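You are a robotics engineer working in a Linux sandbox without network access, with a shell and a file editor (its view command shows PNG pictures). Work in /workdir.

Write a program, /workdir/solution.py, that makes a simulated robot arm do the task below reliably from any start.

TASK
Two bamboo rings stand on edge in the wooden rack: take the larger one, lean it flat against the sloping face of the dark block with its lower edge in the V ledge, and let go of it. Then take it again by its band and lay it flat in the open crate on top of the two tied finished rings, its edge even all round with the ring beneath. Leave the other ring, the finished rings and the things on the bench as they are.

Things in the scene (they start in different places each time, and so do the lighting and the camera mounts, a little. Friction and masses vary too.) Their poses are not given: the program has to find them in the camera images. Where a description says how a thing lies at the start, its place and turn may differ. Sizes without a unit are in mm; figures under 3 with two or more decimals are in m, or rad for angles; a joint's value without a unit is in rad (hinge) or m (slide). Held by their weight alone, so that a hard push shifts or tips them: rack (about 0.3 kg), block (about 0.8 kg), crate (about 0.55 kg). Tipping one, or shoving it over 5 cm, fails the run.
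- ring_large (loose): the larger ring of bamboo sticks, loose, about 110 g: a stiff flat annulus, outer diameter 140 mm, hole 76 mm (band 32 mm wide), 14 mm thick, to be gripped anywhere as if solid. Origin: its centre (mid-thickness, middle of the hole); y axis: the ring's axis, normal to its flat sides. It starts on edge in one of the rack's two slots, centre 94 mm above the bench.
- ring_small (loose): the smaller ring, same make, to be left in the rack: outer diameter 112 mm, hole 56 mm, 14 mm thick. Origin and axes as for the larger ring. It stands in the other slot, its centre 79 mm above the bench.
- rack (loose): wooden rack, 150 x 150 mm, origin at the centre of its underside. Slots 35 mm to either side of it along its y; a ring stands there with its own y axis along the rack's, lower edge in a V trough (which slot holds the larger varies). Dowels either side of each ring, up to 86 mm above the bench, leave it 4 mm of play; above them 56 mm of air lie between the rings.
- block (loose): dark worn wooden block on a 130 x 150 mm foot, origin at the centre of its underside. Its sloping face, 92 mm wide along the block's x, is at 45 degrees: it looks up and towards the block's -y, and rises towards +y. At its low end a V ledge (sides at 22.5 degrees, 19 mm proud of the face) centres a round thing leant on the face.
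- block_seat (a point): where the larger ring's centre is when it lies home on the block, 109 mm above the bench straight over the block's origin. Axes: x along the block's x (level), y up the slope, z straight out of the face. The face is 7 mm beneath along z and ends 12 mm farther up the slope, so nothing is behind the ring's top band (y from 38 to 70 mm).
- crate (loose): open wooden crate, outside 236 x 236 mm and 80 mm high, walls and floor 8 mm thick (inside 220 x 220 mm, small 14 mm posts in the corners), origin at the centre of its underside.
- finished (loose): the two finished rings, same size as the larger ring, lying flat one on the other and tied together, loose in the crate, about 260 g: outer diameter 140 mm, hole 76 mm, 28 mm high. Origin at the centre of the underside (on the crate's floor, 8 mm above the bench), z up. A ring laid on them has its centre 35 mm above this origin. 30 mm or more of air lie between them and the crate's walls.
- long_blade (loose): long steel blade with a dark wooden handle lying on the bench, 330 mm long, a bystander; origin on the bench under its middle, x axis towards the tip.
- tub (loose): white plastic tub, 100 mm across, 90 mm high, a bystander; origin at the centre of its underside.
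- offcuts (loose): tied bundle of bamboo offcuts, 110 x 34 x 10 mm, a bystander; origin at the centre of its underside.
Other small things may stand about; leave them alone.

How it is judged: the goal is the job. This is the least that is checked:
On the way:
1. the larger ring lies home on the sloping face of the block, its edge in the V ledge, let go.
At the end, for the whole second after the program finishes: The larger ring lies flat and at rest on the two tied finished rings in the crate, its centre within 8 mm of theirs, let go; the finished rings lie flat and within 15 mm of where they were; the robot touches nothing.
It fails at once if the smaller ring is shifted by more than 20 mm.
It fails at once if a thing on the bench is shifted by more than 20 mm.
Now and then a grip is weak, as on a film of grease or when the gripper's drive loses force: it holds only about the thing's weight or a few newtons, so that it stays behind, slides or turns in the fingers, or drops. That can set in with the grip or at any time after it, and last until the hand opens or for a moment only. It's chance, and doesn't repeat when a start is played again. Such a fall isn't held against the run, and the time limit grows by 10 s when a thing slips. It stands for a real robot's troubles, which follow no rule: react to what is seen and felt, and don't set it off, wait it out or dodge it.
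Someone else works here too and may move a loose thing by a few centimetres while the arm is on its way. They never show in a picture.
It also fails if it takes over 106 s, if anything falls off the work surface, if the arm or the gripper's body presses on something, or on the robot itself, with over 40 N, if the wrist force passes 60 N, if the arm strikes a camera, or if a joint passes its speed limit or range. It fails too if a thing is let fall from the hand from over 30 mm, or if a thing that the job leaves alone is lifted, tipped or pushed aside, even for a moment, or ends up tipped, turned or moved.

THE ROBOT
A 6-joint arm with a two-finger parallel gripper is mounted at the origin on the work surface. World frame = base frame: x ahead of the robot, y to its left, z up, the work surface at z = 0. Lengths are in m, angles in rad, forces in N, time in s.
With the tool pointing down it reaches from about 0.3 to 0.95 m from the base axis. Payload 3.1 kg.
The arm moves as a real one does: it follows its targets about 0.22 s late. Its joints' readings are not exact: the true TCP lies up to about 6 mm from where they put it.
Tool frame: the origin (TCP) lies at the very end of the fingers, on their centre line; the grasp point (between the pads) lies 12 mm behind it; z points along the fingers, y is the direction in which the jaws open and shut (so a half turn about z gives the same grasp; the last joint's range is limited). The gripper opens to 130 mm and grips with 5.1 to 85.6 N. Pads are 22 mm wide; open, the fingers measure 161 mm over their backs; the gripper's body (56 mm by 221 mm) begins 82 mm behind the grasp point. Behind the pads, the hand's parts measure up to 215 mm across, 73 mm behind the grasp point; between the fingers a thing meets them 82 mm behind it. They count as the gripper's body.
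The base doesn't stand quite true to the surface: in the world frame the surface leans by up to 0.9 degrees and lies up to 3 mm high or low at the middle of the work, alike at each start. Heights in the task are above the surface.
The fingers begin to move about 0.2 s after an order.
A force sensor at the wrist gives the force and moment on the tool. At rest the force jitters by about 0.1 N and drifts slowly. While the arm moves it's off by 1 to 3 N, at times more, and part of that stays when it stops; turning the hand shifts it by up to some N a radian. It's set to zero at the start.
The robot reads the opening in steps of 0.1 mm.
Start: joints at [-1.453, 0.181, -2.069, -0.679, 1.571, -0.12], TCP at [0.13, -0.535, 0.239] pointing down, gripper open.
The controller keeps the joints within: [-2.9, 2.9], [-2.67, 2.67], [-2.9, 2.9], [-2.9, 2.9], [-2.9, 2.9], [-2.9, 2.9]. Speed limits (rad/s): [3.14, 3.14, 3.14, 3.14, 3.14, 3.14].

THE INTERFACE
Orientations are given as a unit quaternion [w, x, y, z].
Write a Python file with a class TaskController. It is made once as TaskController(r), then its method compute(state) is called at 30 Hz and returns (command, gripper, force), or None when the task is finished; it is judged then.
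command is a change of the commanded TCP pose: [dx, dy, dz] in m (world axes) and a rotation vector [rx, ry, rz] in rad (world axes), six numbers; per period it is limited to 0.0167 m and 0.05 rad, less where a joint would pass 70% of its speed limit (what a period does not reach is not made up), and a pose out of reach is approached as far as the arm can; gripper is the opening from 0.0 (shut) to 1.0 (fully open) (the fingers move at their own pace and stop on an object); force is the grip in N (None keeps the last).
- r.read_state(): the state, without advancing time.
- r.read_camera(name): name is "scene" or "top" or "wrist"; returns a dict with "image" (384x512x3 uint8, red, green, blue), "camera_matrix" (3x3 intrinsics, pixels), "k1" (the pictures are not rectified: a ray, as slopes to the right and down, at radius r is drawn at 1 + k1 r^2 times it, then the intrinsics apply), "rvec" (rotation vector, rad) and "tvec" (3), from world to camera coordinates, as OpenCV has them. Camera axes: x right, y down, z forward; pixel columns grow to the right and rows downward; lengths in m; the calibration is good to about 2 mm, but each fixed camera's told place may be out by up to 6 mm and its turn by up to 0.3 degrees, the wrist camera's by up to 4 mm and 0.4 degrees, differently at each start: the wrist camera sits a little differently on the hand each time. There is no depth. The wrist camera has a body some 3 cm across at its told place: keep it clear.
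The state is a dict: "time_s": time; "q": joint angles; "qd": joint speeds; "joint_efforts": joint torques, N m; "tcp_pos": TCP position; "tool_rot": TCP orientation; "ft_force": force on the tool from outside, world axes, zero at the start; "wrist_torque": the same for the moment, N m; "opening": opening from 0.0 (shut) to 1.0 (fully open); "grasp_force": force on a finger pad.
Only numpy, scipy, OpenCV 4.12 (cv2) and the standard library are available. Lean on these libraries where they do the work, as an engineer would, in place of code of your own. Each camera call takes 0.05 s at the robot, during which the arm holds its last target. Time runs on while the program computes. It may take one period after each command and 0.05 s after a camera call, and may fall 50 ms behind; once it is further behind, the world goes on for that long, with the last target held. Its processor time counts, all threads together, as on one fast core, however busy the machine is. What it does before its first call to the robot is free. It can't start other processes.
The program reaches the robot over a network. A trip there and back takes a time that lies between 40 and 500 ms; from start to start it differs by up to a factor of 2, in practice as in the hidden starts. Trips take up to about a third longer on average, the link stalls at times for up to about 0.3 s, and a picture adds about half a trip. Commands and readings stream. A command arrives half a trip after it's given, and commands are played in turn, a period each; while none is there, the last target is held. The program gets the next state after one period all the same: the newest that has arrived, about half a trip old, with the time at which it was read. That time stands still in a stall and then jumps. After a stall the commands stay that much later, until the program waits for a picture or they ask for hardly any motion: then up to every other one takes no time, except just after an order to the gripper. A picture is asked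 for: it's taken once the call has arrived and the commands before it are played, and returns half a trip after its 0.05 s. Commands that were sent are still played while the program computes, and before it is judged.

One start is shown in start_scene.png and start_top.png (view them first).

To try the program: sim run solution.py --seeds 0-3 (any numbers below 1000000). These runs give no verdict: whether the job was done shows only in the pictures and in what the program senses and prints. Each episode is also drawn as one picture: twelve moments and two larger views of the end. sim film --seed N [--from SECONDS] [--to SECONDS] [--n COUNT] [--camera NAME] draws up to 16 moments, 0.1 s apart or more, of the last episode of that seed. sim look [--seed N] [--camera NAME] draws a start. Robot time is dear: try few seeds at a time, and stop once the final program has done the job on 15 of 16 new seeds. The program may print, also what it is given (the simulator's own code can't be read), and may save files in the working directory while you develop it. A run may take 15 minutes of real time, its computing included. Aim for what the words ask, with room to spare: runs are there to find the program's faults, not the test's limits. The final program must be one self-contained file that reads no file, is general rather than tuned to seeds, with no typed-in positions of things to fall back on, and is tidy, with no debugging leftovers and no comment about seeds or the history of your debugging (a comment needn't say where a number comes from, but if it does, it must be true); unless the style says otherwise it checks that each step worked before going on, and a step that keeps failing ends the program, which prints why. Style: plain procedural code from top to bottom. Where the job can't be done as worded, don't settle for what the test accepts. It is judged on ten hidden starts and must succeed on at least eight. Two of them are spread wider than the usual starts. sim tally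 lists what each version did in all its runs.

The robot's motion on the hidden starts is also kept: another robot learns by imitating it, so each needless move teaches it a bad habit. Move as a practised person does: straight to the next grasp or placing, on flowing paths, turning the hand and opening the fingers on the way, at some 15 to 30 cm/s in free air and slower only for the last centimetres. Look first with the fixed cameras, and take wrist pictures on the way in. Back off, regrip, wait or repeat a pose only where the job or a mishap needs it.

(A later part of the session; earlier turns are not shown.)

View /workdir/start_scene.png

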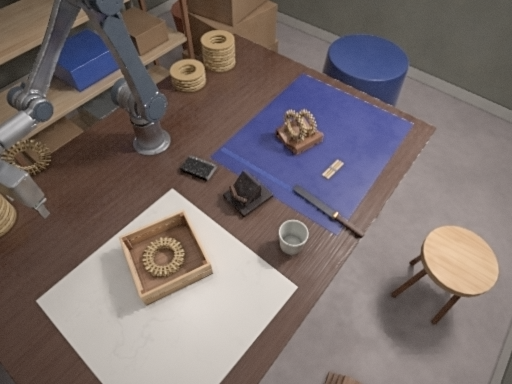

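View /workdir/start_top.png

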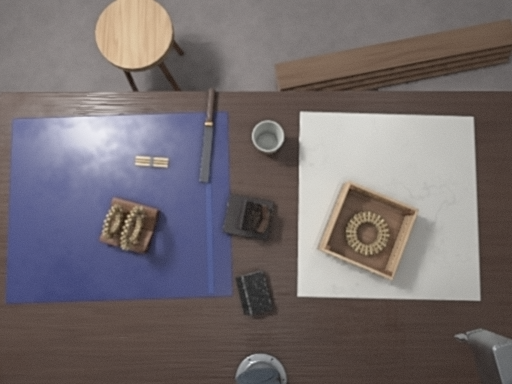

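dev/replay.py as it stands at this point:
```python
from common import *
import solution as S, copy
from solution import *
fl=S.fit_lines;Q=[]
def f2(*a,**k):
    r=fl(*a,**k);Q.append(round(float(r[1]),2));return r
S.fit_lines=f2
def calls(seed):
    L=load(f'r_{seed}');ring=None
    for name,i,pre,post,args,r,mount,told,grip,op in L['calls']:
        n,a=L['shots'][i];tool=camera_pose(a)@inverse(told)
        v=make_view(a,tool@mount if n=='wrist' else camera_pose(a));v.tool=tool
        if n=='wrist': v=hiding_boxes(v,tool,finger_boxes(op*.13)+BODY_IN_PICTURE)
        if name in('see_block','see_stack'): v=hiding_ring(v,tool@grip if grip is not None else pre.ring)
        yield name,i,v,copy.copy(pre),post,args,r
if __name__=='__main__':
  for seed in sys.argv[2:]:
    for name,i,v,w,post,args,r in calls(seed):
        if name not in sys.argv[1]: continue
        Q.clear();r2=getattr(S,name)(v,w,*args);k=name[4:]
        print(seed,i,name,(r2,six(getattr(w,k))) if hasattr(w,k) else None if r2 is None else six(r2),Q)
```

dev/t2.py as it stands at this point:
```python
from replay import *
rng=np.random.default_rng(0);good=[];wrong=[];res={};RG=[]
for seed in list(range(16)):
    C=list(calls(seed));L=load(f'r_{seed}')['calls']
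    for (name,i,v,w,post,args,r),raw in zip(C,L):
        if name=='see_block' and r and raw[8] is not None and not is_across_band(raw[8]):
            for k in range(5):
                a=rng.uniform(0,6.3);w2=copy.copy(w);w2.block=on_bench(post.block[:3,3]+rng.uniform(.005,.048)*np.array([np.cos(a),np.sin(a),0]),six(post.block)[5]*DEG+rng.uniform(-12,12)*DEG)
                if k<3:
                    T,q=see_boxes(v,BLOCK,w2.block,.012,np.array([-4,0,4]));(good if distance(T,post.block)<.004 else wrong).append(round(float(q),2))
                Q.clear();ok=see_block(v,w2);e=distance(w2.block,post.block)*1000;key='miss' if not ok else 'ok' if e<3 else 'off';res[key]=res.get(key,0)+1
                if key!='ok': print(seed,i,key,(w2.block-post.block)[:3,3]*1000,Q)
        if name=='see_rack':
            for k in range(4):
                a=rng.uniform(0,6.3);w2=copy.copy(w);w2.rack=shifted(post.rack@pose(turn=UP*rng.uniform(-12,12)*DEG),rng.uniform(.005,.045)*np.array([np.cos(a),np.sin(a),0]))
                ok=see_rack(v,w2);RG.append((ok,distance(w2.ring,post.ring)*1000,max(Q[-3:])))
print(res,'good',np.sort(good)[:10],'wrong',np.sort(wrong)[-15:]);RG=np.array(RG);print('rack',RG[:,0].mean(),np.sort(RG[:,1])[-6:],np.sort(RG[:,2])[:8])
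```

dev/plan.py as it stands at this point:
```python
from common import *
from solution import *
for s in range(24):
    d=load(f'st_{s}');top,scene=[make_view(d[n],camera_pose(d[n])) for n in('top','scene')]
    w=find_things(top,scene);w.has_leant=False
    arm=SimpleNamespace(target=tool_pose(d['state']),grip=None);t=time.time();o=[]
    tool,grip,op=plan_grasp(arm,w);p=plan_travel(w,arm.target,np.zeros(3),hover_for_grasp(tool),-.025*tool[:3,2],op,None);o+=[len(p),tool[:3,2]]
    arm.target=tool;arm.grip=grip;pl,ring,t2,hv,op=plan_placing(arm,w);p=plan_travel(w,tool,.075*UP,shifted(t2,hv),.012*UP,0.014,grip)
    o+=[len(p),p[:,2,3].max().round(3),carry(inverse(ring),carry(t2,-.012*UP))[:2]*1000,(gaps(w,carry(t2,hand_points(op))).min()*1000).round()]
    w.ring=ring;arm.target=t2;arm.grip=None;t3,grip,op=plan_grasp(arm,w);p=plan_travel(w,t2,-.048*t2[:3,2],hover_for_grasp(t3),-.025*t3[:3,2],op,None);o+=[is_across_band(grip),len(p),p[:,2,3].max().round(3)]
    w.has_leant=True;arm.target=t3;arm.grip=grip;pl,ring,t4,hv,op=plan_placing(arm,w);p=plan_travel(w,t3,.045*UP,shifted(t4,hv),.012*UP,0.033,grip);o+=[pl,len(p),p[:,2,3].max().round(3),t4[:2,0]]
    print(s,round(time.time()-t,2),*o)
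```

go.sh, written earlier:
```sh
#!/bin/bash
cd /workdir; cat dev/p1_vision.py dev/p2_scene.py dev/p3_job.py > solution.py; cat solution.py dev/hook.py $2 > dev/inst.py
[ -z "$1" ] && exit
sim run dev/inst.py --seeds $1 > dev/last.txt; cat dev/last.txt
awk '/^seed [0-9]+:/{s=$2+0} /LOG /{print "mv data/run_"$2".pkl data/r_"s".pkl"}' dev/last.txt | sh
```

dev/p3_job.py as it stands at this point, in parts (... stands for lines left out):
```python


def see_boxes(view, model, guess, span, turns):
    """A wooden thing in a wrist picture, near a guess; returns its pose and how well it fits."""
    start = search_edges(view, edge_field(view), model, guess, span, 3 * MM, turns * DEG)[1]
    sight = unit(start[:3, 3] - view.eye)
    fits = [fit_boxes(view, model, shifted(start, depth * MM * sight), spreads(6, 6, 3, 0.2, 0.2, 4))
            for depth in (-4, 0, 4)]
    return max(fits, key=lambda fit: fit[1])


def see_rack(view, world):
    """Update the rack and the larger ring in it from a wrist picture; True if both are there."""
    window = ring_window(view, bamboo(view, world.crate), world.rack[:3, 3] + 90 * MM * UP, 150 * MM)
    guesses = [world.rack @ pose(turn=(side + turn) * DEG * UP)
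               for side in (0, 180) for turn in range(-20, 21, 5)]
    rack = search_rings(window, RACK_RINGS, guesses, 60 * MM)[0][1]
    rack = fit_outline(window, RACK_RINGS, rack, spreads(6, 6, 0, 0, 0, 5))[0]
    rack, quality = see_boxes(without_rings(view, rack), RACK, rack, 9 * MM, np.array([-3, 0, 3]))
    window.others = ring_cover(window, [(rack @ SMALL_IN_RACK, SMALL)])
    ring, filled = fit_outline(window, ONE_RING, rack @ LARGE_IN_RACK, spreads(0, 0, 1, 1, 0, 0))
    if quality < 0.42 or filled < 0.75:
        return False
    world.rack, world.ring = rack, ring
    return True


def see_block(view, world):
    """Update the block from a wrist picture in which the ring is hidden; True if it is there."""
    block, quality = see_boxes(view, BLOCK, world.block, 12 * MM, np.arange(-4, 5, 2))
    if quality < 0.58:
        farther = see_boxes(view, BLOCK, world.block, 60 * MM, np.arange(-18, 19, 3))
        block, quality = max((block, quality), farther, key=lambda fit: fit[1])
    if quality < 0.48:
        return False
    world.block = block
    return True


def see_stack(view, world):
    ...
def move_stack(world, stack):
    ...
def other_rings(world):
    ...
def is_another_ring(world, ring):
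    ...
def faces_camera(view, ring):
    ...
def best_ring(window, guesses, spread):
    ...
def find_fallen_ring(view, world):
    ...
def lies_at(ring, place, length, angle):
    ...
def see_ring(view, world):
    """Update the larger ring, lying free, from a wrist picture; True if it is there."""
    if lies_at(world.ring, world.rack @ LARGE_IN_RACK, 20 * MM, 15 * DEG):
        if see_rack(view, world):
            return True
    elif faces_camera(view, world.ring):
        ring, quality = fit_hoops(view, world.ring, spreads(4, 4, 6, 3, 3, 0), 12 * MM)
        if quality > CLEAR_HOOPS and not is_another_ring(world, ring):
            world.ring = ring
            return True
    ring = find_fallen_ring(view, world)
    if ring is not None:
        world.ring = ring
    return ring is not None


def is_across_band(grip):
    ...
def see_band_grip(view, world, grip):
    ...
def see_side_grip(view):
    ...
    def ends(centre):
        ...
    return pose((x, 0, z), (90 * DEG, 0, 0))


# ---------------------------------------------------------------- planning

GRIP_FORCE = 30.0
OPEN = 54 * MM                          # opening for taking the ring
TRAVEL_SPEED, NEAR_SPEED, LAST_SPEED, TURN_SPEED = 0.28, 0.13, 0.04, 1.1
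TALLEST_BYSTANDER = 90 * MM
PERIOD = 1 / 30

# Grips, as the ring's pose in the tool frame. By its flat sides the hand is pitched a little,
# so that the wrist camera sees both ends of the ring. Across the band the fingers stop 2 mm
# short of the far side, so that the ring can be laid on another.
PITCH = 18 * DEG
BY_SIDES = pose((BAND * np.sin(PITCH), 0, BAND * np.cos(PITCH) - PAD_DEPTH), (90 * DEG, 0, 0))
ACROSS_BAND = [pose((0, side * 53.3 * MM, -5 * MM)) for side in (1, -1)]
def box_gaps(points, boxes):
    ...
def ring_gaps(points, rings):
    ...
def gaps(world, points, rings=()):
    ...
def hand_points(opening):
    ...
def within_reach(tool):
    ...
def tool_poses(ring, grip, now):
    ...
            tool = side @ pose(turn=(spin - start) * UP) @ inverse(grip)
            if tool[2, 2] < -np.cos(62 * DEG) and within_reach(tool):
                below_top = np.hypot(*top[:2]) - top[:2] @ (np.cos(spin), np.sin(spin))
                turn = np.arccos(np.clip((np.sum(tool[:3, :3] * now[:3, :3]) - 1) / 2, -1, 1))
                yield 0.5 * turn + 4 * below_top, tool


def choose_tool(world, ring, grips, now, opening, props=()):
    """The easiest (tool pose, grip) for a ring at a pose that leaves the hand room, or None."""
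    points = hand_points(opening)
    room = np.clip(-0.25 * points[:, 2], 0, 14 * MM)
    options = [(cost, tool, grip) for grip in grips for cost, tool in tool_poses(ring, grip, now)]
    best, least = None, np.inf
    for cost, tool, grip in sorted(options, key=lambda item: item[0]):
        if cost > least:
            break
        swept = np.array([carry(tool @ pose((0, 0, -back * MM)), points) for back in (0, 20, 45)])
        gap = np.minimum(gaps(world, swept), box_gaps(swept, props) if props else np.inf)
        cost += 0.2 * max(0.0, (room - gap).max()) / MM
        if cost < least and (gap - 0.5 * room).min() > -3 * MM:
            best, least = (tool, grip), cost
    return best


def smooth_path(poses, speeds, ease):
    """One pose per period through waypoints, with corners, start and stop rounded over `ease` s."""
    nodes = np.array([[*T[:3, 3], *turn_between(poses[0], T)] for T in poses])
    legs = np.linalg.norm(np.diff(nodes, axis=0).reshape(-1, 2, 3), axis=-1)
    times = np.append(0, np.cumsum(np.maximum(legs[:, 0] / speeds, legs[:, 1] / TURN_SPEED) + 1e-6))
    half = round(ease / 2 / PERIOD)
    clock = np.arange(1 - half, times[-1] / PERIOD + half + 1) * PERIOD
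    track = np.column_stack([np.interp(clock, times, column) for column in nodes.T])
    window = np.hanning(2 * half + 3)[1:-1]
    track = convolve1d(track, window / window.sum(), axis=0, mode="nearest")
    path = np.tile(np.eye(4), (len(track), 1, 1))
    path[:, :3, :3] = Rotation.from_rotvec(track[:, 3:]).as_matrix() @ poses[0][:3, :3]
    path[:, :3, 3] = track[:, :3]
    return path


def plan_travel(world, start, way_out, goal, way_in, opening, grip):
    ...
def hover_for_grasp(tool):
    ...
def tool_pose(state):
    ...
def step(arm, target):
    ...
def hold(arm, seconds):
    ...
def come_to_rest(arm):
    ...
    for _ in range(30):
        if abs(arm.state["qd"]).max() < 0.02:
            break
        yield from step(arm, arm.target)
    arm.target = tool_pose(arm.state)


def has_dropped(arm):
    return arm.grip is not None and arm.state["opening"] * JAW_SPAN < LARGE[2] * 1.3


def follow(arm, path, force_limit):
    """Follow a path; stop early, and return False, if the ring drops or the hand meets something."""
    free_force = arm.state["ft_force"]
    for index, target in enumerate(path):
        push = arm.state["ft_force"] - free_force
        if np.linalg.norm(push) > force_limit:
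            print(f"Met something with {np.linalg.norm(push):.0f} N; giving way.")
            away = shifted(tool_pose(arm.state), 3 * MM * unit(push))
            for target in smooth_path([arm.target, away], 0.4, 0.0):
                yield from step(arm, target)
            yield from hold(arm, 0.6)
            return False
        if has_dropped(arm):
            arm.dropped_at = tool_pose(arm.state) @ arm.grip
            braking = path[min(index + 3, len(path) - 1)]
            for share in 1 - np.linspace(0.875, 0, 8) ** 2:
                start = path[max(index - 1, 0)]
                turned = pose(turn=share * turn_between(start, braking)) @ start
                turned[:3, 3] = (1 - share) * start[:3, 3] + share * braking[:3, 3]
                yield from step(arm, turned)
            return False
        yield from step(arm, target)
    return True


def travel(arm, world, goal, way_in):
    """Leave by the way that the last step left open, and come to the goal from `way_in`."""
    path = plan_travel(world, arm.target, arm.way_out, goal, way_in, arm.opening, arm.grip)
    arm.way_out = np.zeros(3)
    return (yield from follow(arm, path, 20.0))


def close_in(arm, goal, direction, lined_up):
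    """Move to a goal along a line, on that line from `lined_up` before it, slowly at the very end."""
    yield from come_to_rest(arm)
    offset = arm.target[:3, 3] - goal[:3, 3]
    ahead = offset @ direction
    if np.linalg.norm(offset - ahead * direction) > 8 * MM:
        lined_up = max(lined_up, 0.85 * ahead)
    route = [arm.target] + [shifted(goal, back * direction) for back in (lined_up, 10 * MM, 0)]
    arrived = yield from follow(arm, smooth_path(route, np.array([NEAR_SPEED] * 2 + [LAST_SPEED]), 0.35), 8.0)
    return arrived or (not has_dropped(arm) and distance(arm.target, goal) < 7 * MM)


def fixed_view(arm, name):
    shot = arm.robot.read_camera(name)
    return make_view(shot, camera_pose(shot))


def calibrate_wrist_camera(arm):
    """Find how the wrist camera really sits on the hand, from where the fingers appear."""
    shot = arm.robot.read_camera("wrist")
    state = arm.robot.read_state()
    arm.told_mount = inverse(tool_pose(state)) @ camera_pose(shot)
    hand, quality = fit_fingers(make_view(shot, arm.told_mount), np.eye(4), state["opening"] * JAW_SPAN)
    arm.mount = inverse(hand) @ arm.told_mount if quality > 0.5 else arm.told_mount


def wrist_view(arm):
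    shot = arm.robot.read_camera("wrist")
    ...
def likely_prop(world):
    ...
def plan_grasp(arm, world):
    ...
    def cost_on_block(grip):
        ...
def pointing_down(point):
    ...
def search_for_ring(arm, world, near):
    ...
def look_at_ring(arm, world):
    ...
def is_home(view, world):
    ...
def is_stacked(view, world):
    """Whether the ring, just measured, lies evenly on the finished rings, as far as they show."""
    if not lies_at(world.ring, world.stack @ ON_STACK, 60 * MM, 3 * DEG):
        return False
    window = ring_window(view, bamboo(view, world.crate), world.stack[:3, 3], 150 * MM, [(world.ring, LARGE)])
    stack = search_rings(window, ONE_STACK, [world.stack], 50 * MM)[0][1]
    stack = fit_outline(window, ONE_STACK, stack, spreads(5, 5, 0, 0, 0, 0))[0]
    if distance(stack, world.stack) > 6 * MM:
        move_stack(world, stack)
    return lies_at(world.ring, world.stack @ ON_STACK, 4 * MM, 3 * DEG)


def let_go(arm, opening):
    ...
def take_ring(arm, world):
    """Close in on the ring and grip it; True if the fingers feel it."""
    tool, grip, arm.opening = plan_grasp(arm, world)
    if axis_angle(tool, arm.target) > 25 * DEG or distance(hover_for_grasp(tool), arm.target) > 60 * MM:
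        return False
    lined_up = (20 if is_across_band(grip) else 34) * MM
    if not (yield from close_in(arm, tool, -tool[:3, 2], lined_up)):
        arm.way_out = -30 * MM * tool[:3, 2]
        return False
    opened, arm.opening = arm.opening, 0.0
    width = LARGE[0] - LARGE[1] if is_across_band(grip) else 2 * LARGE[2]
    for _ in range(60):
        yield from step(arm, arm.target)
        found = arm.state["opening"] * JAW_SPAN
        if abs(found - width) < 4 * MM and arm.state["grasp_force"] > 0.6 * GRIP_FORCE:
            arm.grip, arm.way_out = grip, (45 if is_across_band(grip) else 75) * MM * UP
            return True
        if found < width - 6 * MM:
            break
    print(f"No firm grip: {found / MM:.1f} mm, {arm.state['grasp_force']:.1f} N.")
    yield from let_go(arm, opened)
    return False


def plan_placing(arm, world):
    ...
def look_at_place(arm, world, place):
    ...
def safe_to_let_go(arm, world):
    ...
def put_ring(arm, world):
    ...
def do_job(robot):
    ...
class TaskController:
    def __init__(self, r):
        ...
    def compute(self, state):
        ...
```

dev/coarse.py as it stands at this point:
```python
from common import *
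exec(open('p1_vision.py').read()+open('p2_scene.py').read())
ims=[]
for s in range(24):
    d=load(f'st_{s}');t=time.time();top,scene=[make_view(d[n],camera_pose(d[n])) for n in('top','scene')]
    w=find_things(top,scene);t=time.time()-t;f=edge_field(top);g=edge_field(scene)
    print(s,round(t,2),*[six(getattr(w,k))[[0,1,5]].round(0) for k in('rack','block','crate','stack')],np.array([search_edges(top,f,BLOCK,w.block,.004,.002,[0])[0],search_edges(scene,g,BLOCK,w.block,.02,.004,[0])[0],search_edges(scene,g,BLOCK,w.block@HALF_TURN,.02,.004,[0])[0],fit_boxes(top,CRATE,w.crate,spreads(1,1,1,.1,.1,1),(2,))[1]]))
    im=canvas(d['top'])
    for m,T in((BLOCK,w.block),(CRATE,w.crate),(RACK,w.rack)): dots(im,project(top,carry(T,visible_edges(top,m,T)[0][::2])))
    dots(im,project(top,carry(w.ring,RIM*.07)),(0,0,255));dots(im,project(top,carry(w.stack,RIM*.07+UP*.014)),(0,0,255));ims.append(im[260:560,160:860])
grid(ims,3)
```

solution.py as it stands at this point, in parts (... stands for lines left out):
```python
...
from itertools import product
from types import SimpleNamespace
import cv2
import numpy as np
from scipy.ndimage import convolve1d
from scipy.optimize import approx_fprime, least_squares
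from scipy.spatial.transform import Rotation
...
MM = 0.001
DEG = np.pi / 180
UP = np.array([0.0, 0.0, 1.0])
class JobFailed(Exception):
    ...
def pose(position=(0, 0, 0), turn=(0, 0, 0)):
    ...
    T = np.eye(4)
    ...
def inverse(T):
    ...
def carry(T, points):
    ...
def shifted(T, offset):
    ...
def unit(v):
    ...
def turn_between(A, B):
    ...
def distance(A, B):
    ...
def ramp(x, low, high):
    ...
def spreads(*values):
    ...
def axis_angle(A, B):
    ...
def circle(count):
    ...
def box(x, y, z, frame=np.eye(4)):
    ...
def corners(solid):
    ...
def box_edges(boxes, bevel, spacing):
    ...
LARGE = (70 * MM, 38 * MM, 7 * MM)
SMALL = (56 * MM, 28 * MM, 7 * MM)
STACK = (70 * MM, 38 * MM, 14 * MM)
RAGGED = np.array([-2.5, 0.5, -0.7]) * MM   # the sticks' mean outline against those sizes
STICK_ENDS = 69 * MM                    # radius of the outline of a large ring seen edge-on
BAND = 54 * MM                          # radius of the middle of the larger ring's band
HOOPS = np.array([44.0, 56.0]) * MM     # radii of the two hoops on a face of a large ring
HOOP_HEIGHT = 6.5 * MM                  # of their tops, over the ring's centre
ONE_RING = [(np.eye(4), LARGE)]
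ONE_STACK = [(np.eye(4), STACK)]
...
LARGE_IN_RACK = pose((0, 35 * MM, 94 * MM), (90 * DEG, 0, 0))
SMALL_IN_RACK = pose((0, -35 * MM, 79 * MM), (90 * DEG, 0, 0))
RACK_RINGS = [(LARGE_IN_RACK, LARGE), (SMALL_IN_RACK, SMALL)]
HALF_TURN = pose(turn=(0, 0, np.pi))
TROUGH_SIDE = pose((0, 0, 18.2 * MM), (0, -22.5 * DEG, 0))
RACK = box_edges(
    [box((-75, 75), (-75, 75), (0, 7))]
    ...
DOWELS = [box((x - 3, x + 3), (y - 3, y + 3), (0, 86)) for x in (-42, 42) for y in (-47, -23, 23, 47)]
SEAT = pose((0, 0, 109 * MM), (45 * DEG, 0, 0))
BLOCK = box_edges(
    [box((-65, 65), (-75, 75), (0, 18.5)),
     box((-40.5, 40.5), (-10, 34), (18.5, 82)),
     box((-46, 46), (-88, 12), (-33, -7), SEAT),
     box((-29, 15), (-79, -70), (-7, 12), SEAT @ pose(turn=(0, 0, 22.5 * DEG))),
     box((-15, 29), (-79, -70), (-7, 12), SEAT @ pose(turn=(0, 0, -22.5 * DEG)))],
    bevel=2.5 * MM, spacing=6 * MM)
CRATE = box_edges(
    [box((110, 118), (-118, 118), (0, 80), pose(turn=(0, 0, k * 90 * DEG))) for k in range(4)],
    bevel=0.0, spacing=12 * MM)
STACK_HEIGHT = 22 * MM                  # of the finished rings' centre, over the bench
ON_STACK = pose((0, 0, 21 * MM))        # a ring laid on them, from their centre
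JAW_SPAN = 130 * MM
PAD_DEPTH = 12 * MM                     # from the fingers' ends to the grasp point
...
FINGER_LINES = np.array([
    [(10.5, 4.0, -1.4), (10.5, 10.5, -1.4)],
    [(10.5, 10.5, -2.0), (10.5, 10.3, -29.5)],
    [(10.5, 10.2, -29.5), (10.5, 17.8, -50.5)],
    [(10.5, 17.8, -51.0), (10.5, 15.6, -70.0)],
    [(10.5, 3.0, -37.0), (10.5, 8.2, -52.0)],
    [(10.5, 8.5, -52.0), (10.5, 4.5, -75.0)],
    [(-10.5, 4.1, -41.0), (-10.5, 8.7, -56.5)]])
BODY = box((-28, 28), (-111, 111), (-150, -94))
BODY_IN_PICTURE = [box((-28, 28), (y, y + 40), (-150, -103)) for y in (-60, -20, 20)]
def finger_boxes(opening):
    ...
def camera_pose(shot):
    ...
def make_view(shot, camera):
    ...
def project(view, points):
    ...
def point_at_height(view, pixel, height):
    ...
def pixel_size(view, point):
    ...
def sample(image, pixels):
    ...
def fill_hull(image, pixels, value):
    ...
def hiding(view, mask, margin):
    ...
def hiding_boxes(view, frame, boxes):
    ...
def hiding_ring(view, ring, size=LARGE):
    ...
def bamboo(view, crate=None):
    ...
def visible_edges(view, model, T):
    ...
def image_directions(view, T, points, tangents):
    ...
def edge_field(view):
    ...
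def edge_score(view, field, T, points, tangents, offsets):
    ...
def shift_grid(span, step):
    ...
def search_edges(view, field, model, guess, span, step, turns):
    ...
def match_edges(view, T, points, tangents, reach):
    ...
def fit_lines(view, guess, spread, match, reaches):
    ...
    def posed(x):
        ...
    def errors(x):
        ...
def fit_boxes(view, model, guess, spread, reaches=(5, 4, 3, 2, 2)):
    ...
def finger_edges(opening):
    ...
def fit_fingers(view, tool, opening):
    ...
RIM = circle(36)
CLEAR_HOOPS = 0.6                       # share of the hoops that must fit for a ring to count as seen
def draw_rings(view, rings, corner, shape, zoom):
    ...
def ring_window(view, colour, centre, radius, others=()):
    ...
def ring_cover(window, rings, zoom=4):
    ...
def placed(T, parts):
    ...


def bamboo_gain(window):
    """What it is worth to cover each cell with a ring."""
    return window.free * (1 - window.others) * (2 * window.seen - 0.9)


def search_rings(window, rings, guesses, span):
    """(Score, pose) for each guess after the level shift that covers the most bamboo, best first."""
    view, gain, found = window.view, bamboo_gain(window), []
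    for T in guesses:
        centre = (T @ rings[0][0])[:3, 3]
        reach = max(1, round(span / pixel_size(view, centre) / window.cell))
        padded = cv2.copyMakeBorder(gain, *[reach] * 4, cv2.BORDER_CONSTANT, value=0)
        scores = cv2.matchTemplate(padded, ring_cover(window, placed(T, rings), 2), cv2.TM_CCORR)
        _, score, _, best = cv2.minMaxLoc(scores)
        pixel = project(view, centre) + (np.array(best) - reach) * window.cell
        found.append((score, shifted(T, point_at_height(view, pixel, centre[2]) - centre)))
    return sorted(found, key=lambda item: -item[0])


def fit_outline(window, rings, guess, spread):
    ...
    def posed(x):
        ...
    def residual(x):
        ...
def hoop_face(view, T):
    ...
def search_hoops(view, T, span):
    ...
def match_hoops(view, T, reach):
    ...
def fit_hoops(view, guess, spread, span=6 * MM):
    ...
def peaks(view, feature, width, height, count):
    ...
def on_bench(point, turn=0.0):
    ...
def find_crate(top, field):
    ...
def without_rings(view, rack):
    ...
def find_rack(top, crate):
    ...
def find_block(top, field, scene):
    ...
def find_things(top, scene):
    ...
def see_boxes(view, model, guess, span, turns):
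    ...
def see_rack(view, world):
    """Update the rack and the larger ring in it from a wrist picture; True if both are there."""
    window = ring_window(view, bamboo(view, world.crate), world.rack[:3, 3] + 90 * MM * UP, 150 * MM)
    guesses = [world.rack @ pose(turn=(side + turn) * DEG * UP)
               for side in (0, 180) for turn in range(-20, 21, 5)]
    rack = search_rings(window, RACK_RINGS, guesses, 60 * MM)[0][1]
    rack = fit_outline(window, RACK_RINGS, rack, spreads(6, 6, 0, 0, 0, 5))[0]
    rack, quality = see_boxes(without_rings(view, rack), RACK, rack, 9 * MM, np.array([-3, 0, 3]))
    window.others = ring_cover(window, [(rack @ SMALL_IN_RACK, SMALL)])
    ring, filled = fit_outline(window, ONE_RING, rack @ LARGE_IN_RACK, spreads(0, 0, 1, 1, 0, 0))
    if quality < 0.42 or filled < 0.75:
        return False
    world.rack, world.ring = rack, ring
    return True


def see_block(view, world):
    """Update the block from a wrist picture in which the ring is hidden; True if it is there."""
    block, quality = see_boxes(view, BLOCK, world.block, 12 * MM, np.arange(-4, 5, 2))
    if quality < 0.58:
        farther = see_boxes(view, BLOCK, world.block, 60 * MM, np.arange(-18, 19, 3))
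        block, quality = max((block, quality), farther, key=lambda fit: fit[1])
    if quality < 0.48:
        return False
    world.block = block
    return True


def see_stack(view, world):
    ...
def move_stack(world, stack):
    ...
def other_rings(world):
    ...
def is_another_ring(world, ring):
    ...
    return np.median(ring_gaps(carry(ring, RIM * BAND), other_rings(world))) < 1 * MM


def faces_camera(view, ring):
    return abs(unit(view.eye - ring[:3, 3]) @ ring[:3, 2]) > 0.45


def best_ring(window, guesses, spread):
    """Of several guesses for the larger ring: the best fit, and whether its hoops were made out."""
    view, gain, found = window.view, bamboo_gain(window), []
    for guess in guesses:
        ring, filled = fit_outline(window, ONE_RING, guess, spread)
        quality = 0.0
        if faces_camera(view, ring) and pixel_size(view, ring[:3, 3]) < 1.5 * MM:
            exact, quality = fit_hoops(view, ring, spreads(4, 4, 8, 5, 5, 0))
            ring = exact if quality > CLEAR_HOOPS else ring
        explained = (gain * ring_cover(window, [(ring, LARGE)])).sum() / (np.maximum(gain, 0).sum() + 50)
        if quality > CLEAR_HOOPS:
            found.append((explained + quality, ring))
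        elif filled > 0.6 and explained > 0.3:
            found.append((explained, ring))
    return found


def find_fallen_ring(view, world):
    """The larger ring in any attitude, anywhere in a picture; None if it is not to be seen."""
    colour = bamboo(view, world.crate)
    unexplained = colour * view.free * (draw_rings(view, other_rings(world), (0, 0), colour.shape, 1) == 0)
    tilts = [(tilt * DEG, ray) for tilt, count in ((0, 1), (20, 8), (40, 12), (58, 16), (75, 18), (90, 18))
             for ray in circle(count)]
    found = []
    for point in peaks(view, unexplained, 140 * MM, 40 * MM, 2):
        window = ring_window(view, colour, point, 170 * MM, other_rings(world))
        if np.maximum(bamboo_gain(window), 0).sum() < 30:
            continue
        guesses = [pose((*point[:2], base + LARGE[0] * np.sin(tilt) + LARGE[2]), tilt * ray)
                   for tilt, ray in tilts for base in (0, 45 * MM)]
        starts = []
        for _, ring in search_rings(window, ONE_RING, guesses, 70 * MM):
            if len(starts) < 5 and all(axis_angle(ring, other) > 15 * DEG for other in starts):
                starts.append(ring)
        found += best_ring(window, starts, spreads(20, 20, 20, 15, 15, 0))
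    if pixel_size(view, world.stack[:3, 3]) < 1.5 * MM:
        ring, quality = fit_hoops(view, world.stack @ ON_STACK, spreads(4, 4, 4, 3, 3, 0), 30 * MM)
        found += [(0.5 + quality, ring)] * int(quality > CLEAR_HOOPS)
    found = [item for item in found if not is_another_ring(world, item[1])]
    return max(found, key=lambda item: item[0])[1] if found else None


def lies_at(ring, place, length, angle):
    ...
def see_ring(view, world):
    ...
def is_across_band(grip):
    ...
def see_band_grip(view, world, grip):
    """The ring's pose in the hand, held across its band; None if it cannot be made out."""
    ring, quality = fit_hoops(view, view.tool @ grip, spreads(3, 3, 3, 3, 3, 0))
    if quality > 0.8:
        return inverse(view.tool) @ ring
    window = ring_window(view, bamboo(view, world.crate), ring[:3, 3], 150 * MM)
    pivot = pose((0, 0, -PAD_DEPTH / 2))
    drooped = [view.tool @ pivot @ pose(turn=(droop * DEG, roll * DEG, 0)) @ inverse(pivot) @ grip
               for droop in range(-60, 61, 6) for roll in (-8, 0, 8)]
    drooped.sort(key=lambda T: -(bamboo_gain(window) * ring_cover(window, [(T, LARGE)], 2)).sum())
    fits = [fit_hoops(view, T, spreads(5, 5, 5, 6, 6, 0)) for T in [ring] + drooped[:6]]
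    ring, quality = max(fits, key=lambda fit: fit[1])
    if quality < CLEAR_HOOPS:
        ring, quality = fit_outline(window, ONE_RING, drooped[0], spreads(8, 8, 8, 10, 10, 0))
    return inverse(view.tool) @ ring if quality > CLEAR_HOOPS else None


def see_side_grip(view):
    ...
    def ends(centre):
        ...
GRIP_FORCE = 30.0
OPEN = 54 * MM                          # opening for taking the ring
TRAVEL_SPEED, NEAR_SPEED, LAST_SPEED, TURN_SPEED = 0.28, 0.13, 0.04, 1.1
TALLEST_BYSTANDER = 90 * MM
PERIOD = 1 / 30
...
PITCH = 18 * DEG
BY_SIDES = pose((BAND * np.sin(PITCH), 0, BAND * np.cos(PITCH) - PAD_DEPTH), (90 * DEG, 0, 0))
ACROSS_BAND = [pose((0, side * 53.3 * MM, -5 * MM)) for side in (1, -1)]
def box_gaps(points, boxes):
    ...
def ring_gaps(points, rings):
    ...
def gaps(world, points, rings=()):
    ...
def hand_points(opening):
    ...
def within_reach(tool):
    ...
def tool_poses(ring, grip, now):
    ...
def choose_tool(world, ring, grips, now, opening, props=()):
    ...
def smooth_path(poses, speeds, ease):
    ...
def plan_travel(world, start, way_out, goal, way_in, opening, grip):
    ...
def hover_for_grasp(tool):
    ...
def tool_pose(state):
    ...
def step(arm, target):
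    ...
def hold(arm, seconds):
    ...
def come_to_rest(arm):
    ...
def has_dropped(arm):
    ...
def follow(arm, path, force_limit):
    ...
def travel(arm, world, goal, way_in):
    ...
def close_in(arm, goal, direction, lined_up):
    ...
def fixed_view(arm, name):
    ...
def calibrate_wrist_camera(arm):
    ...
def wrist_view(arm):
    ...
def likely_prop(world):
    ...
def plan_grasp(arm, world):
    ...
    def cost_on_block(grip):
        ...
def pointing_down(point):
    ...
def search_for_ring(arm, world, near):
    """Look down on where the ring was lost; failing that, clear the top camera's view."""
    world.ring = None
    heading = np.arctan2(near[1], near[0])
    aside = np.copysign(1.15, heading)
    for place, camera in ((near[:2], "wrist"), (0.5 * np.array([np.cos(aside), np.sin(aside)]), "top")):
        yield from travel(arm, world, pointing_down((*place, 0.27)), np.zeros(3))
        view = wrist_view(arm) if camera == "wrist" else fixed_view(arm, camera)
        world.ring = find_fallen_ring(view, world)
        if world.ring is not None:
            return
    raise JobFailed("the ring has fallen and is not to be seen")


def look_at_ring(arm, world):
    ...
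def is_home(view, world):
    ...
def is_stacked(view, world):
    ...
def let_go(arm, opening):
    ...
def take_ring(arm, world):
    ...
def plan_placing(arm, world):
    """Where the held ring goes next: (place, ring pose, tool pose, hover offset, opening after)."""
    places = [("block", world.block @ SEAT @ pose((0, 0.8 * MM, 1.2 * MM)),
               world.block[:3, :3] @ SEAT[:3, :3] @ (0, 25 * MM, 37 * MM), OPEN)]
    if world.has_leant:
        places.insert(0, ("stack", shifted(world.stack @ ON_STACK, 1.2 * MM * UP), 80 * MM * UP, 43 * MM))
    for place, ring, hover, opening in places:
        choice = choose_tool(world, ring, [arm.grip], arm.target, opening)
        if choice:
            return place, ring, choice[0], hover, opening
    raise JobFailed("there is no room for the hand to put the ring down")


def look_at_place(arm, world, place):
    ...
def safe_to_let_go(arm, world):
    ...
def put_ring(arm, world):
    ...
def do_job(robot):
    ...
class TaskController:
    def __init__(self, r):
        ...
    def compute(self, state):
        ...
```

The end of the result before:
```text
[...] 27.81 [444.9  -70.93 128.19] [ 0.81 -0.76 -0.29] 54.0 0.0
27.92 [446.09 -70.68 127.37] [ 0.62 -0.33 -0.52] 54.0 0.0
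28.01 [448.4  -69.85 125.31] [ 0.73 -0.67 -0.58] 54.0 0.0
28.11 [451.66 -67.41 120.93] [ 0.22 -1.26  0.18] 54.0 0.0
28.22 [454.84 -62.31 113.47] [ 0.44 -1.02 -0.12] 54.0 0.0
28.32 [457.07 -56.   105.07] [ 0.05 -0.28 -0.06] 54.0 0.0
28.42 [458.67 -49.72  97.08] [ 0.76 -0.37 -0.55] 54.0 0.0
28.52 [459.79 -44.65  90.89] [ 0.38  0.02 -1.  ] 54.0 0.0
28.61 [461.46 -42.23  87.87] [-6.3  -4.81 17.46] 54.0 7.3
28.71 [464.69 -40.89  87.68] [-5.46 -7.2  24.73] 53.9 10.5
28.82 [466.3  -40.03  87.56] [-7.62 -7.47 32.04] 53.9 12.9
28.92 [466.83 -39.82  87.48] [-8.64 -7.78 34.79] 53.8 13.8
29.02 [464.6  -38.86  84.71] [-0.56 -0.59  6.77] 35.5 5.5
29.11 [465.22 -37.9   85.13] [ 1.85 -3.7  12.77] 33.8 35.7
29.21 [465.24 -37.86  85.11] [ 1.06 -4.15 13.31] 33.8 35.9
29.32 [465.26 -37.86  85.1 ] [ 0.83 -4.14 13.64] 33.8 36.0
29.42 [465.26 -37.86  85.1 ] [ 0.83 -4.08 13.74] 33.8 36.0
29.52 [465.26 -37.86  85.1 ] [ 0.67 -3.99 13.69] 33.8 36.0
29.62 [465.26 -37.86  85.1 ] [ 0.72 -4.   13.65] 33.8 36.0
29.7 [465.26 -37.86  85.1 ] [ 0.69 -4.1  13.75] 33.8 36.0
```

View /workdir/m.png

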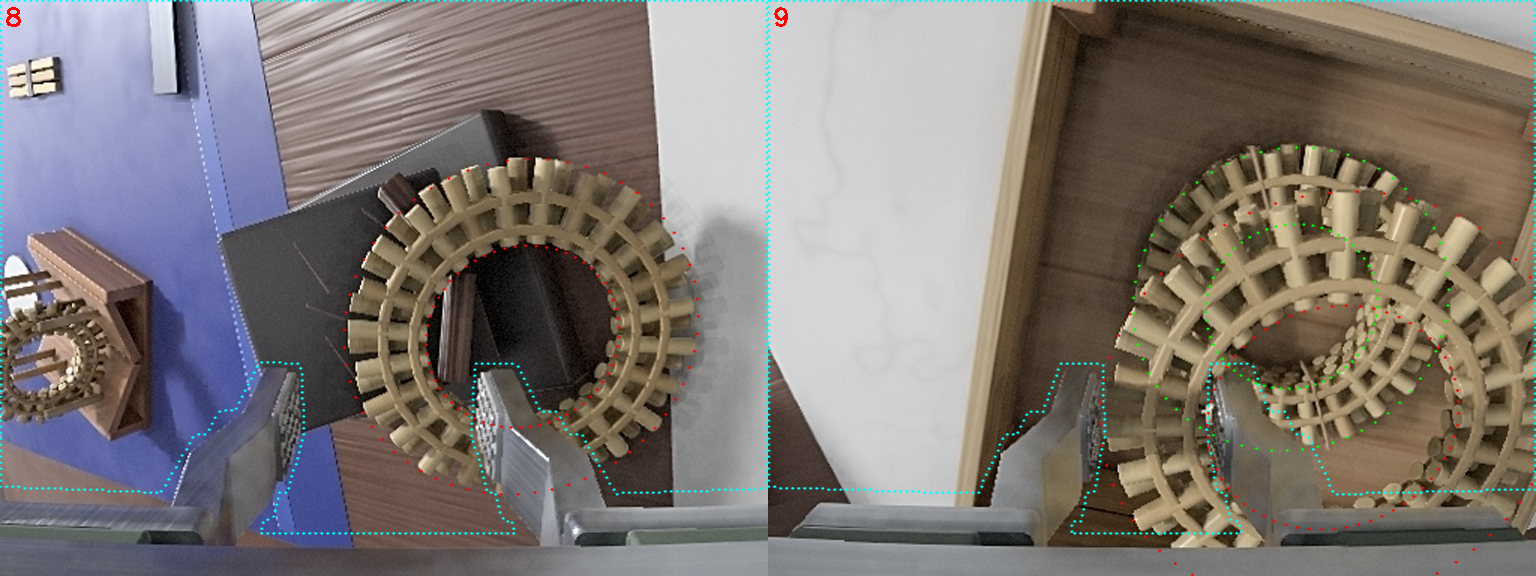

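```bash
cd /workdir/dev; export OMP_NUM_THREADS=1; python3 - <<'E'
s=open('p3_job.py').read()
a=s.index('def see_boxes');b=s.index('def see_rack')
s=s[:a]+'''def see_boxes(view, model, guess, span, turns):
    """A wooden thing standing on the bench, near a guess; returns its pose and how well it fits."""
    guess = on_bench(guess[:3, 3], np.arctan2(guess[1, 0], guess[0, 0]))
    start = search_edges(view, edge_field(view), model, guess, span, 3 * MM, turns * DEG)[1]
    sight = unit(start[:3, 3] - view.eye) * (1, 1, 0)
    fits = [fit_boxes(view, model, shifted(start, nudge * MM * sight), spreads(6, 6, 0.15, 0.1, 0.1, 4))
            for nudge in (-3, 0, 3)]
    level = max(fits, key=lambda fit: fit[1])[0]
    return fit_boxes(view, model, level, spreads(2, 2, 0.6, 0.1, 0.1, 1), (2, 2))


'''+s[b:]
s=s.replace("if quality < 0.58:","if quality < 0.62:").replace("if quality < 0.48:","if quality < 0.53:")
s=s.replace("LARGE_IN_RACK, 20 * MM, 15 * DEG)","LARGE_IN_RACK, 30 * MM, 30 * DEG)")
s=s.replace("world.stack @ ON_STACK, 4 * MM, 3 * DEG)","world.stack @ ON_STACK, 5 * MM, 3 * DEG)")
a=s.index('def choose_tool');b=s.index('def smooth_path')
s=s[:a]+'''def grip_width(grip):
    return LARGE[0] - LARGE[1] if is_across_band(grip) else 2 * LARGE[2]


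def fingertip_sweep(opening, width):
    """Points through which the fingers' ends close, with 4 mm to spare at the sides."""
    across = np.linspace(width / 2 + MM, opening / 2 + 15 * MM, 8)
    return np.array(list(product(np.linspace(-15, 15, 7) * MM, [*across, *-across], (0, -8 * MM))))


def choose_tool(world, ring, grips, now, opening, props=()):
    """The easiest (tool pose, grip) for a ring at a pose that leaves the hand room, or None."""
    points = np.vstack([hand_points(opening), fingertip_sweep(opening, grip_width(grips[0]))])
    room = np.clip(-0.25 * points[:, 2], 0, 14 * MM)
    options = [(cost, tool, grip) for grip in grips for cost, tool in tool_poses(ring, grip, now)]
    best, least = None, np.inf
    for cost, tool, grip in sorted(options, key=lambda item: item[0]):
        if cost > least:
            break
        swept = np.array([carry(tool @ pose((0, 0, -back * MM)), points) for back in (0, 20, 45)])
        gap = np.minimum(gaps(world, swept), box_gaps(swept, props) if props else np.inf)
        cost += (0.2 * max(0.0, (room - gap).max()) + 1.0 * max(0.0, -gap.min())) / MM
        if cost < least and (gap - 0.5 * room).min() > -3 * MM:
            best, least = (tool, grip), cost
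    return best


'''+s[b:]
a=s.index('def has_dropped');b=s.index('def fixed_view')
s=s[:a]+'''def has_dropped(arm):
    return arm.grip is not None and arm.state["opening"] * JAW_SPAN < 9 * MM


def run_path(arm, path):
    for target in path:
        yield from step(arm, target)


def give_way(arm, offset):
    """Take back the commands that the arm has not yet caught up with, and a little more."""
    yield from run_path(arm, smooth_path([arm.target, shifted(tool_pose(arm.state), offset)], 0.4, 0.0))
    yield from hold(arm, 0.6)


def follow(arm, path, closing_in):
    """Follow a path; stop early, and return False, if the ring slips or the hand meets something."""
    before = arm.state
    for index, target in enumerate(path):
        push = arm.state["ft_force"] - before["ft_force"]
        shrunk = (before["opening"] - arm.state["opening"]) * JAW_SPAN
        if np.linalg.norm(push) > (8.0 if closing_in else 20.0):
            print(f"Met something with {np.linalg.norm(push):.0f} N; giving way.")
            yield from give_way(arm, 3 * MM * unit(push))
            return False
        if arm.grip is not None and closing_in and shrunk > 2.5 * MM:
            yield from give_way(arm, 12 * MM * UP)
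            return False
        if has_dropped(arm):
            arm.dropped_at = tool_pose(arm.state) @ arm.grip
            ahead = path[index:index + 4]
            braking = smooth_path([arm.target, ahead[-1]], TRAVEL_SPEED, 0.2)
            yield from run_path(arm, braking[2:])
            return False
        yield from step(arm, target)
    return True


def travel(arm, world, goal, way_in):
    """Leave by the way that the last step left open, and come to the goal from `way_in`."""
    path = plan_travel(world, arm.target, arm.way_out, goal, way_in, arm.opening, arm.grip)
    arm.way_out = np.zeros(3)
    return (yield from follow(arm, path, False))


def close_in(arm, goal, direction, lined_up):
    """Move to a goal along a line, on that line from `lined_up` before it, slowly at the very end."""
    yield from come_to_rest(arm)
    offset = arm.target[:3, 3] - goal[:3, 3]
    ahead = offset @ direction
    if np.linalg.norm(offset - ahead * direction) > 8 * MM:
        lined_up = max(lined_up, 0.85 * ahead)
    route = [arm.target] + [shifted(goal, back * direction) for back in (lined_up, 13 * MM, 0)]
    path = smooth_path(route, np.array([NEAR_SPEED, NEAR_SPEED, LAST_SPEED]), 0.35)
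    arrived = yield from follow(arm, path, True)
    return arrived or (not has_dropped(arm) and distance(arm.target, goal) < 7 * MM)


'''+s[b:]
s=s.replace("    width = LARGE[0] - LARGE[1] if is_across_band(grip) else 2 * LARGE[2]\n    for _ in range(60)","    width = grip_width(grip)\n    for _ in range(60)")
s=s.replace("0.28, 0.13, 0.04, 1.1","0.28, 0.13, 0.035, 1.1")
open('p3_job.py','w').write(s)
E
./go.sh; cat > t2.py <<'E'
from replay import *
rng=np.random.default_rng(0);Z=[];QQ=[];RG=[]
for seed in list(range(24)):
    C=list(calls(seed));L=load(f'r_{seed}')['calls']
    for (name,i,v,w,post,args,r),raw in zip(C,L):
        if name=='see_block' and r and raw[8] is not None:
            P=[];q=[]
            for k in range(4):
                a=rng.uniform(0,6.3);w2=copy.copy(w);w2.block=on_bench(post.block[:3,3]+rng.uniform(.003,.045)*np.array([np.cos(a),np.sin(a),0]),six(post.block)[5]*DEG+rng.uniform(-10,10)*DEG)
                Q.clear();ok=see_block(v,w2);P.append(w2.block[:3,3]*1000 if ok else np.full(3,np.nan));q.append(max(Q[3::4]))
            P=np.array(P);sp=np.ptp(P,axis=0).max()
            if is_across_band(raw[8]) or not sp<2: print(seed,i,is_across_band(raw[8]),P.round(1).tolist(),q)
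            if not is_across_band(raw[8]): Z+=list(P[:,2]);QQ+=q
        if name=='see_rack' and r:
            for k in range(2):
                a=rng.uniform(0,6.3);w2=copy.copy(w);w2.rack=shifted(post.rack@pose(turn=UP*rng.uniform(-12,12)*DEG),rng.uniform(.005,.045)*np.array([np.cos(a),np.sin(a),0]))
                ok=see_rack(v,w2);RG.append((ok,distance(w2.ring,post.ring)*1000,Q[-1],w2.rack[2,3]*1000))
print(np.nanmean(Z),np.nanstd(Z),np.nanmin(Z),np.nanmax(Z),np.sort(QQ)[:10]);RG=np.array(RG);print('rack',RG[:,0].mean(),np.sort(RG[:,1])[-6:],np.sort(RG[:,2])[:8],RG[:,3].mean(),RG[:,3].std())
for name,i,v,w,post,args,r in calls(18):
    if name=='see_ring' and i==8:
        arm=SimpleNamespace(target=v.tool);t,g,o=plan_grasp(arm,post);print(six(t),g[1,3],o,gaps(post,carry(t,fingertip_sweep(o,.032))).min())
E
python3 t2.py; python3 plan.py | cut -c1-150
```

```text
4 6 False [[607.6, 8.3, -0.1], [606.7, 8.0, -0.5], [608.9, 8.6, -0.1], [607.0, 8.1, -0.4]] [0.75, 0.72, 0.64, 0.68]
16 6 True [[599.4, -17.9, -0.3], [598.8, -17.8, -0.6], [599.2, -17.4, -0.0], [598.8, -17.1, -0.6]] [0.74, 0.73, 0.87, 0.75]
16 7 True [[599.7, -21.1, -0.1], [598.5, -16.4, 0.1], [591.7, 8.7, -0.1], [596.5, -16.4, 0.0]] [0.78, 0.79, 0.71, 0.75]
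17 7 True [[496.3, 45.8, 0.2], [492.0, 44.9, -0.8], [498.5, 34.6, -0.1], [492.0, 44.3, -0.4]] [0.59, 0.74, 0.63, 0.67]
17 8 True [[495.9, 45.6, -0.2], [nan, nan, nan], [495.9, 45.5, -0.1], [466.1, 40.4, -0.2]] [0.66, 0.44, 0.65, 0.58]
22 7 False [[425.0, -48.5, 0.3], [424.8, -48.6, 0.1], [422.8, -48.4, -0.2], [423.7, -49.4, -0.3]] [0.83, 0.84, 0.66, 0.64]
-0.09799299141697697 0.28467801419331823 -0.7728851354917234 0.7086218017319753 [0.64 0.64 0.64 0.64 0.64 0.64 0.65 0.65 0.66 0.66]
rack 1.0 [ 2.53  2.56  2.57  2.63  2.72 64.66] [0.64 0.64 0.64 0.65 0.66 0.66 0.66 0.66] -0.05295942114560666 0.3222108555783144
[ 496.64  -79.94   54.93 -100.09  104.31   28.86] 0.0533 0.054 0.001087365927123271
0 0.08 117 [-0.29  0.12 -0.95] 71 0.238 [ 0.01 54.  ] 28.0 True 72 0.2 stack 59 0.189 [0.99 0.11]
1 0.1 134 [-0.31 -0.02 -0.95] 83 0.275 [ 0.02 54.  ] 28.0 True 72 0.2 stack 71 0.191 [ 0.94 -0.34]
2 0.08 126 [-0.31  0.   -0.95] 72 0.285 [-18.46  50.75] 23.0 True 72 0.199 stack 58 0.189 [ 1.   -0.03]
3 0.1 127 [-0.29 -0.11 -0.95] 81 0.275 [-0.01 54.  ] 28.0 True 72 0.2 stack 63 0.19 [ 0.98 -0.17]
4 0.09 122 [-0.31 -0.02 -0.95] 75 0.238 [-0.01 54.  ] 28.0 True 72 0.2 stack 61 0.19 [0.96 0.27]
5 0.1 129 [-0.31 -0.03 -0.95] 87 0.276 [ 0.01 54.  ] 28.0 True 72 0.2 stack 59 0.189 [0.87 0.5 ]
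6 0.1 131 [-0.3   0.09 -0.95] 97 0.277 [-0. 54.] 28.0 True 72 0.2 stack 55 0.189 [0.99 0.13]
7 0.08 112 [-0.28 -0.04 -0.96] 72 0.226 [ 0. 54.] 28.0 True 72 0.2 stack 58 0.189 [ 1. -0.]
8 0.1 129 [-0.26 -0.17 -0.95] 78 0.226 [ 0.02 54.  ] 28.0 True 72 0.2 stack 56 0.189 [0.94 0.34]
9 0.09 109 [-0.31 -0.01 -0.95] 64 0.24 [-0.01 54.  ] 28.0 True 72 0.2 stack 56 0.189 [0.97 0.25]
10 0.1 129 [-0.27 -0.03 -0.96] 71 0.238 [ 0.01 54.  ] 28.0 True 72 0.2 stack 75 0.192 [0.99 0.15]
11 0.09 126 [-0.31 -0.   -0.95] 84 0.226 [-0.01 54.  ] 28.0 True 72 0.2 stack 61 0.19 [ 0.87 -0.5 ]
12 0.07 118 [-0.31  0.04 -0.95] 78 0.226 [ 0.01 54.  ] 28.0 True 72 0.2 stack 60 0.19 [ 1.   -0.02]
13 0.1 130 [-0.31 -0.02 -0.95] 91 0.276 [ 0. 54.] 28.0 True 72 0.2 stack 56 0.189 [0.99 0.14]
14 0.1 114 [-0.28 -0.13 -0.95] 73 0.285 [ 0.01 54.  ] 28.0 True 72 0.2 stack 68 0.191 [ 1.  -0.1]
15 0.11 117 [-0.29  0.1  -0.95] 80 0.239 [ 0. 54.] 28.0 True 72 0.2 stack 66 0.191 [ 0.96 -0.27]
16 0.08 114 [-0.27  0.15 -0.95] 69 0.238 [ 0.01 54.  ] 28.0 True 72 0.2 stack 53 0.188 [0.97 0.24]
17 0.09 120 [-0.31 -0.   -0.95] 63 0.237 [-0.02 54.  ] 28.0 True 72 0.2 stack 72 0.191 [0.99 0.16]
18 0.11 127 [-0.29  0.12 -0.95] 90 0.276 [ 0.02 54.  ] 28.0 True 72 0.199 stack 66 0.191 [0.97 0.24]
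19 0.09 121 [-0.24  0.2  -0.95] 70 0.238 [ 0. 54.] 28.0 True 72 0.2 stack 73 0.192 [0.87 0.5 ]
20 0.12 120 [-0.31  0.03 -0.95] 73 0.272 [-34.71  41.37] 15.0 True 73 0.199 stack 55 0.189 [ 0.97 -0.23]
21 0.1 112 [-0.24  0.19 -0.95] 76 0.274 [ 0.01 54.  ] 28.0 True 72 0.2 stack 58 0.189 [1. 0.]
22 0.1 113 [-0.3  -0.07 -0.95] 75 0.274 [-0.02 54.  ] 24.0 True 72 0.2 stack 61 0.19 [ 0.99 -0.13]
23 0.11 128 [-0.31  0.04 -0.95] 75 0.274 [ 0. 54.] 28.0 True 72 0.2 stack 71 0.191 [ 1.   -0.09]
```

```bash
cd /workdir/dev; export OMP_NUM_THREADS=1; cat > t4.py <<'E'
from replay import *
rng=np.random.default_rng(1);n=0;M=[]
sr=S.search_rings
def f(*a):
    r=sr(*a);f.r=r;return r
S.search_rings=f
for seed in range(24):
    for name,i,v,w,post,args,r in calls(seed):
        if name=='see_rack' and r:
            for k in range(8):
                a=rng.uniform(0,6.3);w2=copy.copy(w);d=rng.uniform(.005,.045)*np.array([np.cos(a),np.sin(a),0]);y=rng.uniform(-12,12);w2.rack=shifted(post.rack@pose(turn=UP*y*DEG),d)
                ok=see_rack(v,w2);e=distance(w2.ring,post.ring)*1000;n+=1
                best=f.r[0];other=[s for s,T in f.r if T[:3,1]@best[1][:3,1]<0][0];M.append(other/best[0])
                if e>3 or not ok: print(seed,i,ok,e,d*1000,y,Q[-4:],M[-1])
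print(n,np.sort(M)[-12:],np.median(M))
E
python3 t4.py
```

```text
3 3 True 65.33802233984578 [ 0.85 35.73  0.  ] -6.919806177419748 [0.65, 0.68, 0.68, 0.71] 0.9184117642661261
6 3 True 65.28349844677756 [13.3 42.5  0. ] 6.199340688091642 [0.72, 0.66, 0.75, 0.74] 0.8964159358269397
18 3 True 64.60862177532573 [-10.45  42.24   0.  ] -5.663317840217288 [0.65, 0.69, 0.69, 0.68] 0.9912039729381602
20 3 True 66.45229871559188 [-14.12  29.54   0.  ] 0.926266882410216 [0.65, 0.69, 0.73, 0.74] 0.9777697193584418
22 3 True 65.37277956694209 [16.63 34.06  0.  ] -4.791677929819741 [0.68, 0.64, 0.61, 0.68] 0.995555116768406
22 3 True 64.97732009889361 [-36.61  15.69   0.  ] -2.7903485331582196 [0.66, 0.67, 0.63, 0.67] 0.9955953574637117
208 [0.93 0.93 0.94 0.94 0.95 0.95 0.95 0.98 0.99 1.   1.   1.  ] 0.6496539356279862
```

```bash
cd /workdir/dev; export OMP_NUM_THREADS=1; python3 - <<'E'
s=open('p3_job.py').read()
s=s.replace("world.rack[:3, 3] + 90 * MM * UP, 150 * MM)","world.rack[:3, 3] + 90 * MM * UP, 190 * MM)")
s=s.replace('''    window.others = ring_cover(window, [(rack @ SMALL''','''    rack = max(rack, rack @ HALF_TURN, key=lambda T: cover_gain(window, placed(T, RACK_RINGS)))
    window.others = ring_cover(window, [(rack @ SMALL''')
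s=s.replace("drooped.sort(key=lambda T: -(bamboo_gain(window) * ring_cover(window, [(T, LARGE)], 2)).sum())","drooped.sort(key=lambda T: -cover_gain(window, [(T, LARGE)]))")
s=s.replace("explained = (gain * ring_cover(window, [(ring, LARGE)])).sum() / (np.maximum(gain, 0).sum() + 50)","explained = cover_gain(window, [(ring, LARGE)]) / (unexplained_bamboo(window) + 50)")
s=s.replace("view, gain, found = window.view, bamboo_gain(window), []\n    for guess in guesses:\n        ring, filled","view, found = window.view, []\n    for guess in guesses:\n        ring, filled")
s=s.replace("if np.maximum(bamboo_gain(window), 0).sum() < 30:","if unexplained_bamboo(window) < 30:")
s=s.replace('''"""Of several guesses for the larger ring: the best fit, and whether its hoops were made out."""''','''"""(Merit, pose) for each guess at the larger ring that fits; hoops that fit add to the merit."""''').replace("best_ring(","ring_fits(")
a=s.index("    block, quality = see_boxes(view, BLOCK, world.block, 12");b=s.index("    if quality < 0.53")
s=s[:a]+'''    block, quality = see_boxes(view, BLOCK, world.block, 12 * MM, np.arange(-4, 5, 2))
    showing = sample(view.free, project(view, carry(block, BLOCK.edges[:, :1, :][:, 0]))[:, None]).mean()
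    if quality < 0.62 or showing < 0.5:
        moved, moved_quality = see_boxes(view, BLOCK, world.block, 60 * MM, np.arange(-18, 19, 3))
        if moved_quality > quality + 0.06:
            block, quality = moved, moved_quality
'''.replace("BLOCK.edges[:, :1, :][:, 0]))[:, None])","BLOCK.edges[:, :1])))").replace("if quality < 0.62","if quality < 0.62")+s[b:]
s=s.replace('''        world.ring = find_fallen_ring(view, world)
        if world.ring is not None:
            return
''','''        world.ring = find_fallen_ring(view, world)
        if world.ring is not None:
            if camera == "wrist" and np.linalg.norm(world.block[:2, 3] - place) < 0.17:
                see_block(hiding_ring(view, world.ring), world)
            return
''')
s=s.replace('''    places = [("block", world.block @ SEAT @ pose((0, 0.8 * MM, 1.2 * MM)),
               world.block[:3, :3] @ SEAT[:3, :3] @ (0, 25 * MM, 37 * MM), OPEN)]
''','''    seat = world.block @ SEAT
    # A ring held across its band hides the block from the wrist camera until it is farther off.
    hover = seat[:3, :3] @ ((0, 60, 65) if is_across_band(arm.grip) else (0, 25, 37)) * MM
    places = [("block", seat @ pose((0, 0.8 * MM, 1.2 * MM)), hover, OPEN)]
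''')
open('p3_job.py','w').write(s)
s=open('p1_vision.py').read()
s=s.replace('''def search_rings(''','''def cover_gain(window, rings):
    return (bamboo_gain(window) * ring_cover(window, rings, 2)).sum()


def unexplained_bamboo(window):
    return np.maximum(bamboo_gain(window), 0).sum()


def search_rings(''')
open('p1_vision.py','w').write(s)
E
./go.sh; grep -n showing ../solution.py; sed -i 's/best=f.r\[0\].*/g=CG[-2:];M.append(min(g)\/max(g))/; s/^sr=S.search/CG=[];cg=S.cover_gain\ndef f4(*a): CG.append(cg(*a));return CG[-1]\nS.cover_gain=f4\nsr=S.search/' t4.py; python3 t4.py; sed -i 's/max(Q\[3::4\])/max(Q[3::4])/' t2.py; python3 t2.py | head -9
```

```text
623:    showing = sample(view.free, project(view, carry(block, BLOCK.edges[:, :1]))).mean()
624:    if quality < 0.62 or showing < 0.5:
208 [0.66 0.66 0.66 0.66 0.66 0.66 0.66 0.66 0.66 0.66 0.66 0.66] 0.53296304
4 6 False [[607.6, 8.3, -0.1], [606.7, 8.0, -0.5], [608.9, 8.6, -0.1], [607.0, 8.1, -0.4]] [0.75, 0.72, 0.64, 0.68]
16 6 True [[599.4, -17.9, -0.3], [598.8, -17.8, -0.6], [599.2, -17.4, -0.0], [598.5, -16.7, -0.4]] [0.74, 0.73, 0.87, 0.83]
16 7 True [[599.7, -21.1, -0.1], [598.5, -16.4, 0.1], [591.7, 8.7, -0.1], [596.5, -16.4, 0.0]] [0.79, 0.79, 0.75, 0.75]
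17 7 True [[496.3, 45.8, 0.2], [492.0, 44.9, -0.8], [492.0, 44.3, -0.6], [492.0, 44.3, -0.4]] [0.59, 0.75, 0.7, 0.67]
17 8 True [[495.9, 45.6, -0.2], [nan, nan, nan], [495.9, 45.5, -0.1], [466.1, 40.4, -0.2]] [0.66, 0.44, 0.65, 0.58]
22 7 False [[425.0, -48.5, 0.3], [424.8, -48.6, 0.1], [422.8, -48.4, -0.2], [423.7, -49.4, -0.3]] [0.83, 0.84, 0.66, 0.64]
-0.09799299141697697 0.28467801419331823 -0.7728851354917234 0.7086218017319753 [0.64 0.64 0.64 0.64 0.64 0.64 0.65 0.65 0.66 0.66]
rack 1.0 [2.42 2.53 2.56 2.57 2.63 2.72] [0.64 0.64 0.65 0.65 0.65 0.66 0.66 0.66] -0.05420650340078949 0.3185979332614499
[ 496.64  -79.94   54.93 -100.09  104.31   28.86] 0.0533 0.054 0.001087365927123271
```

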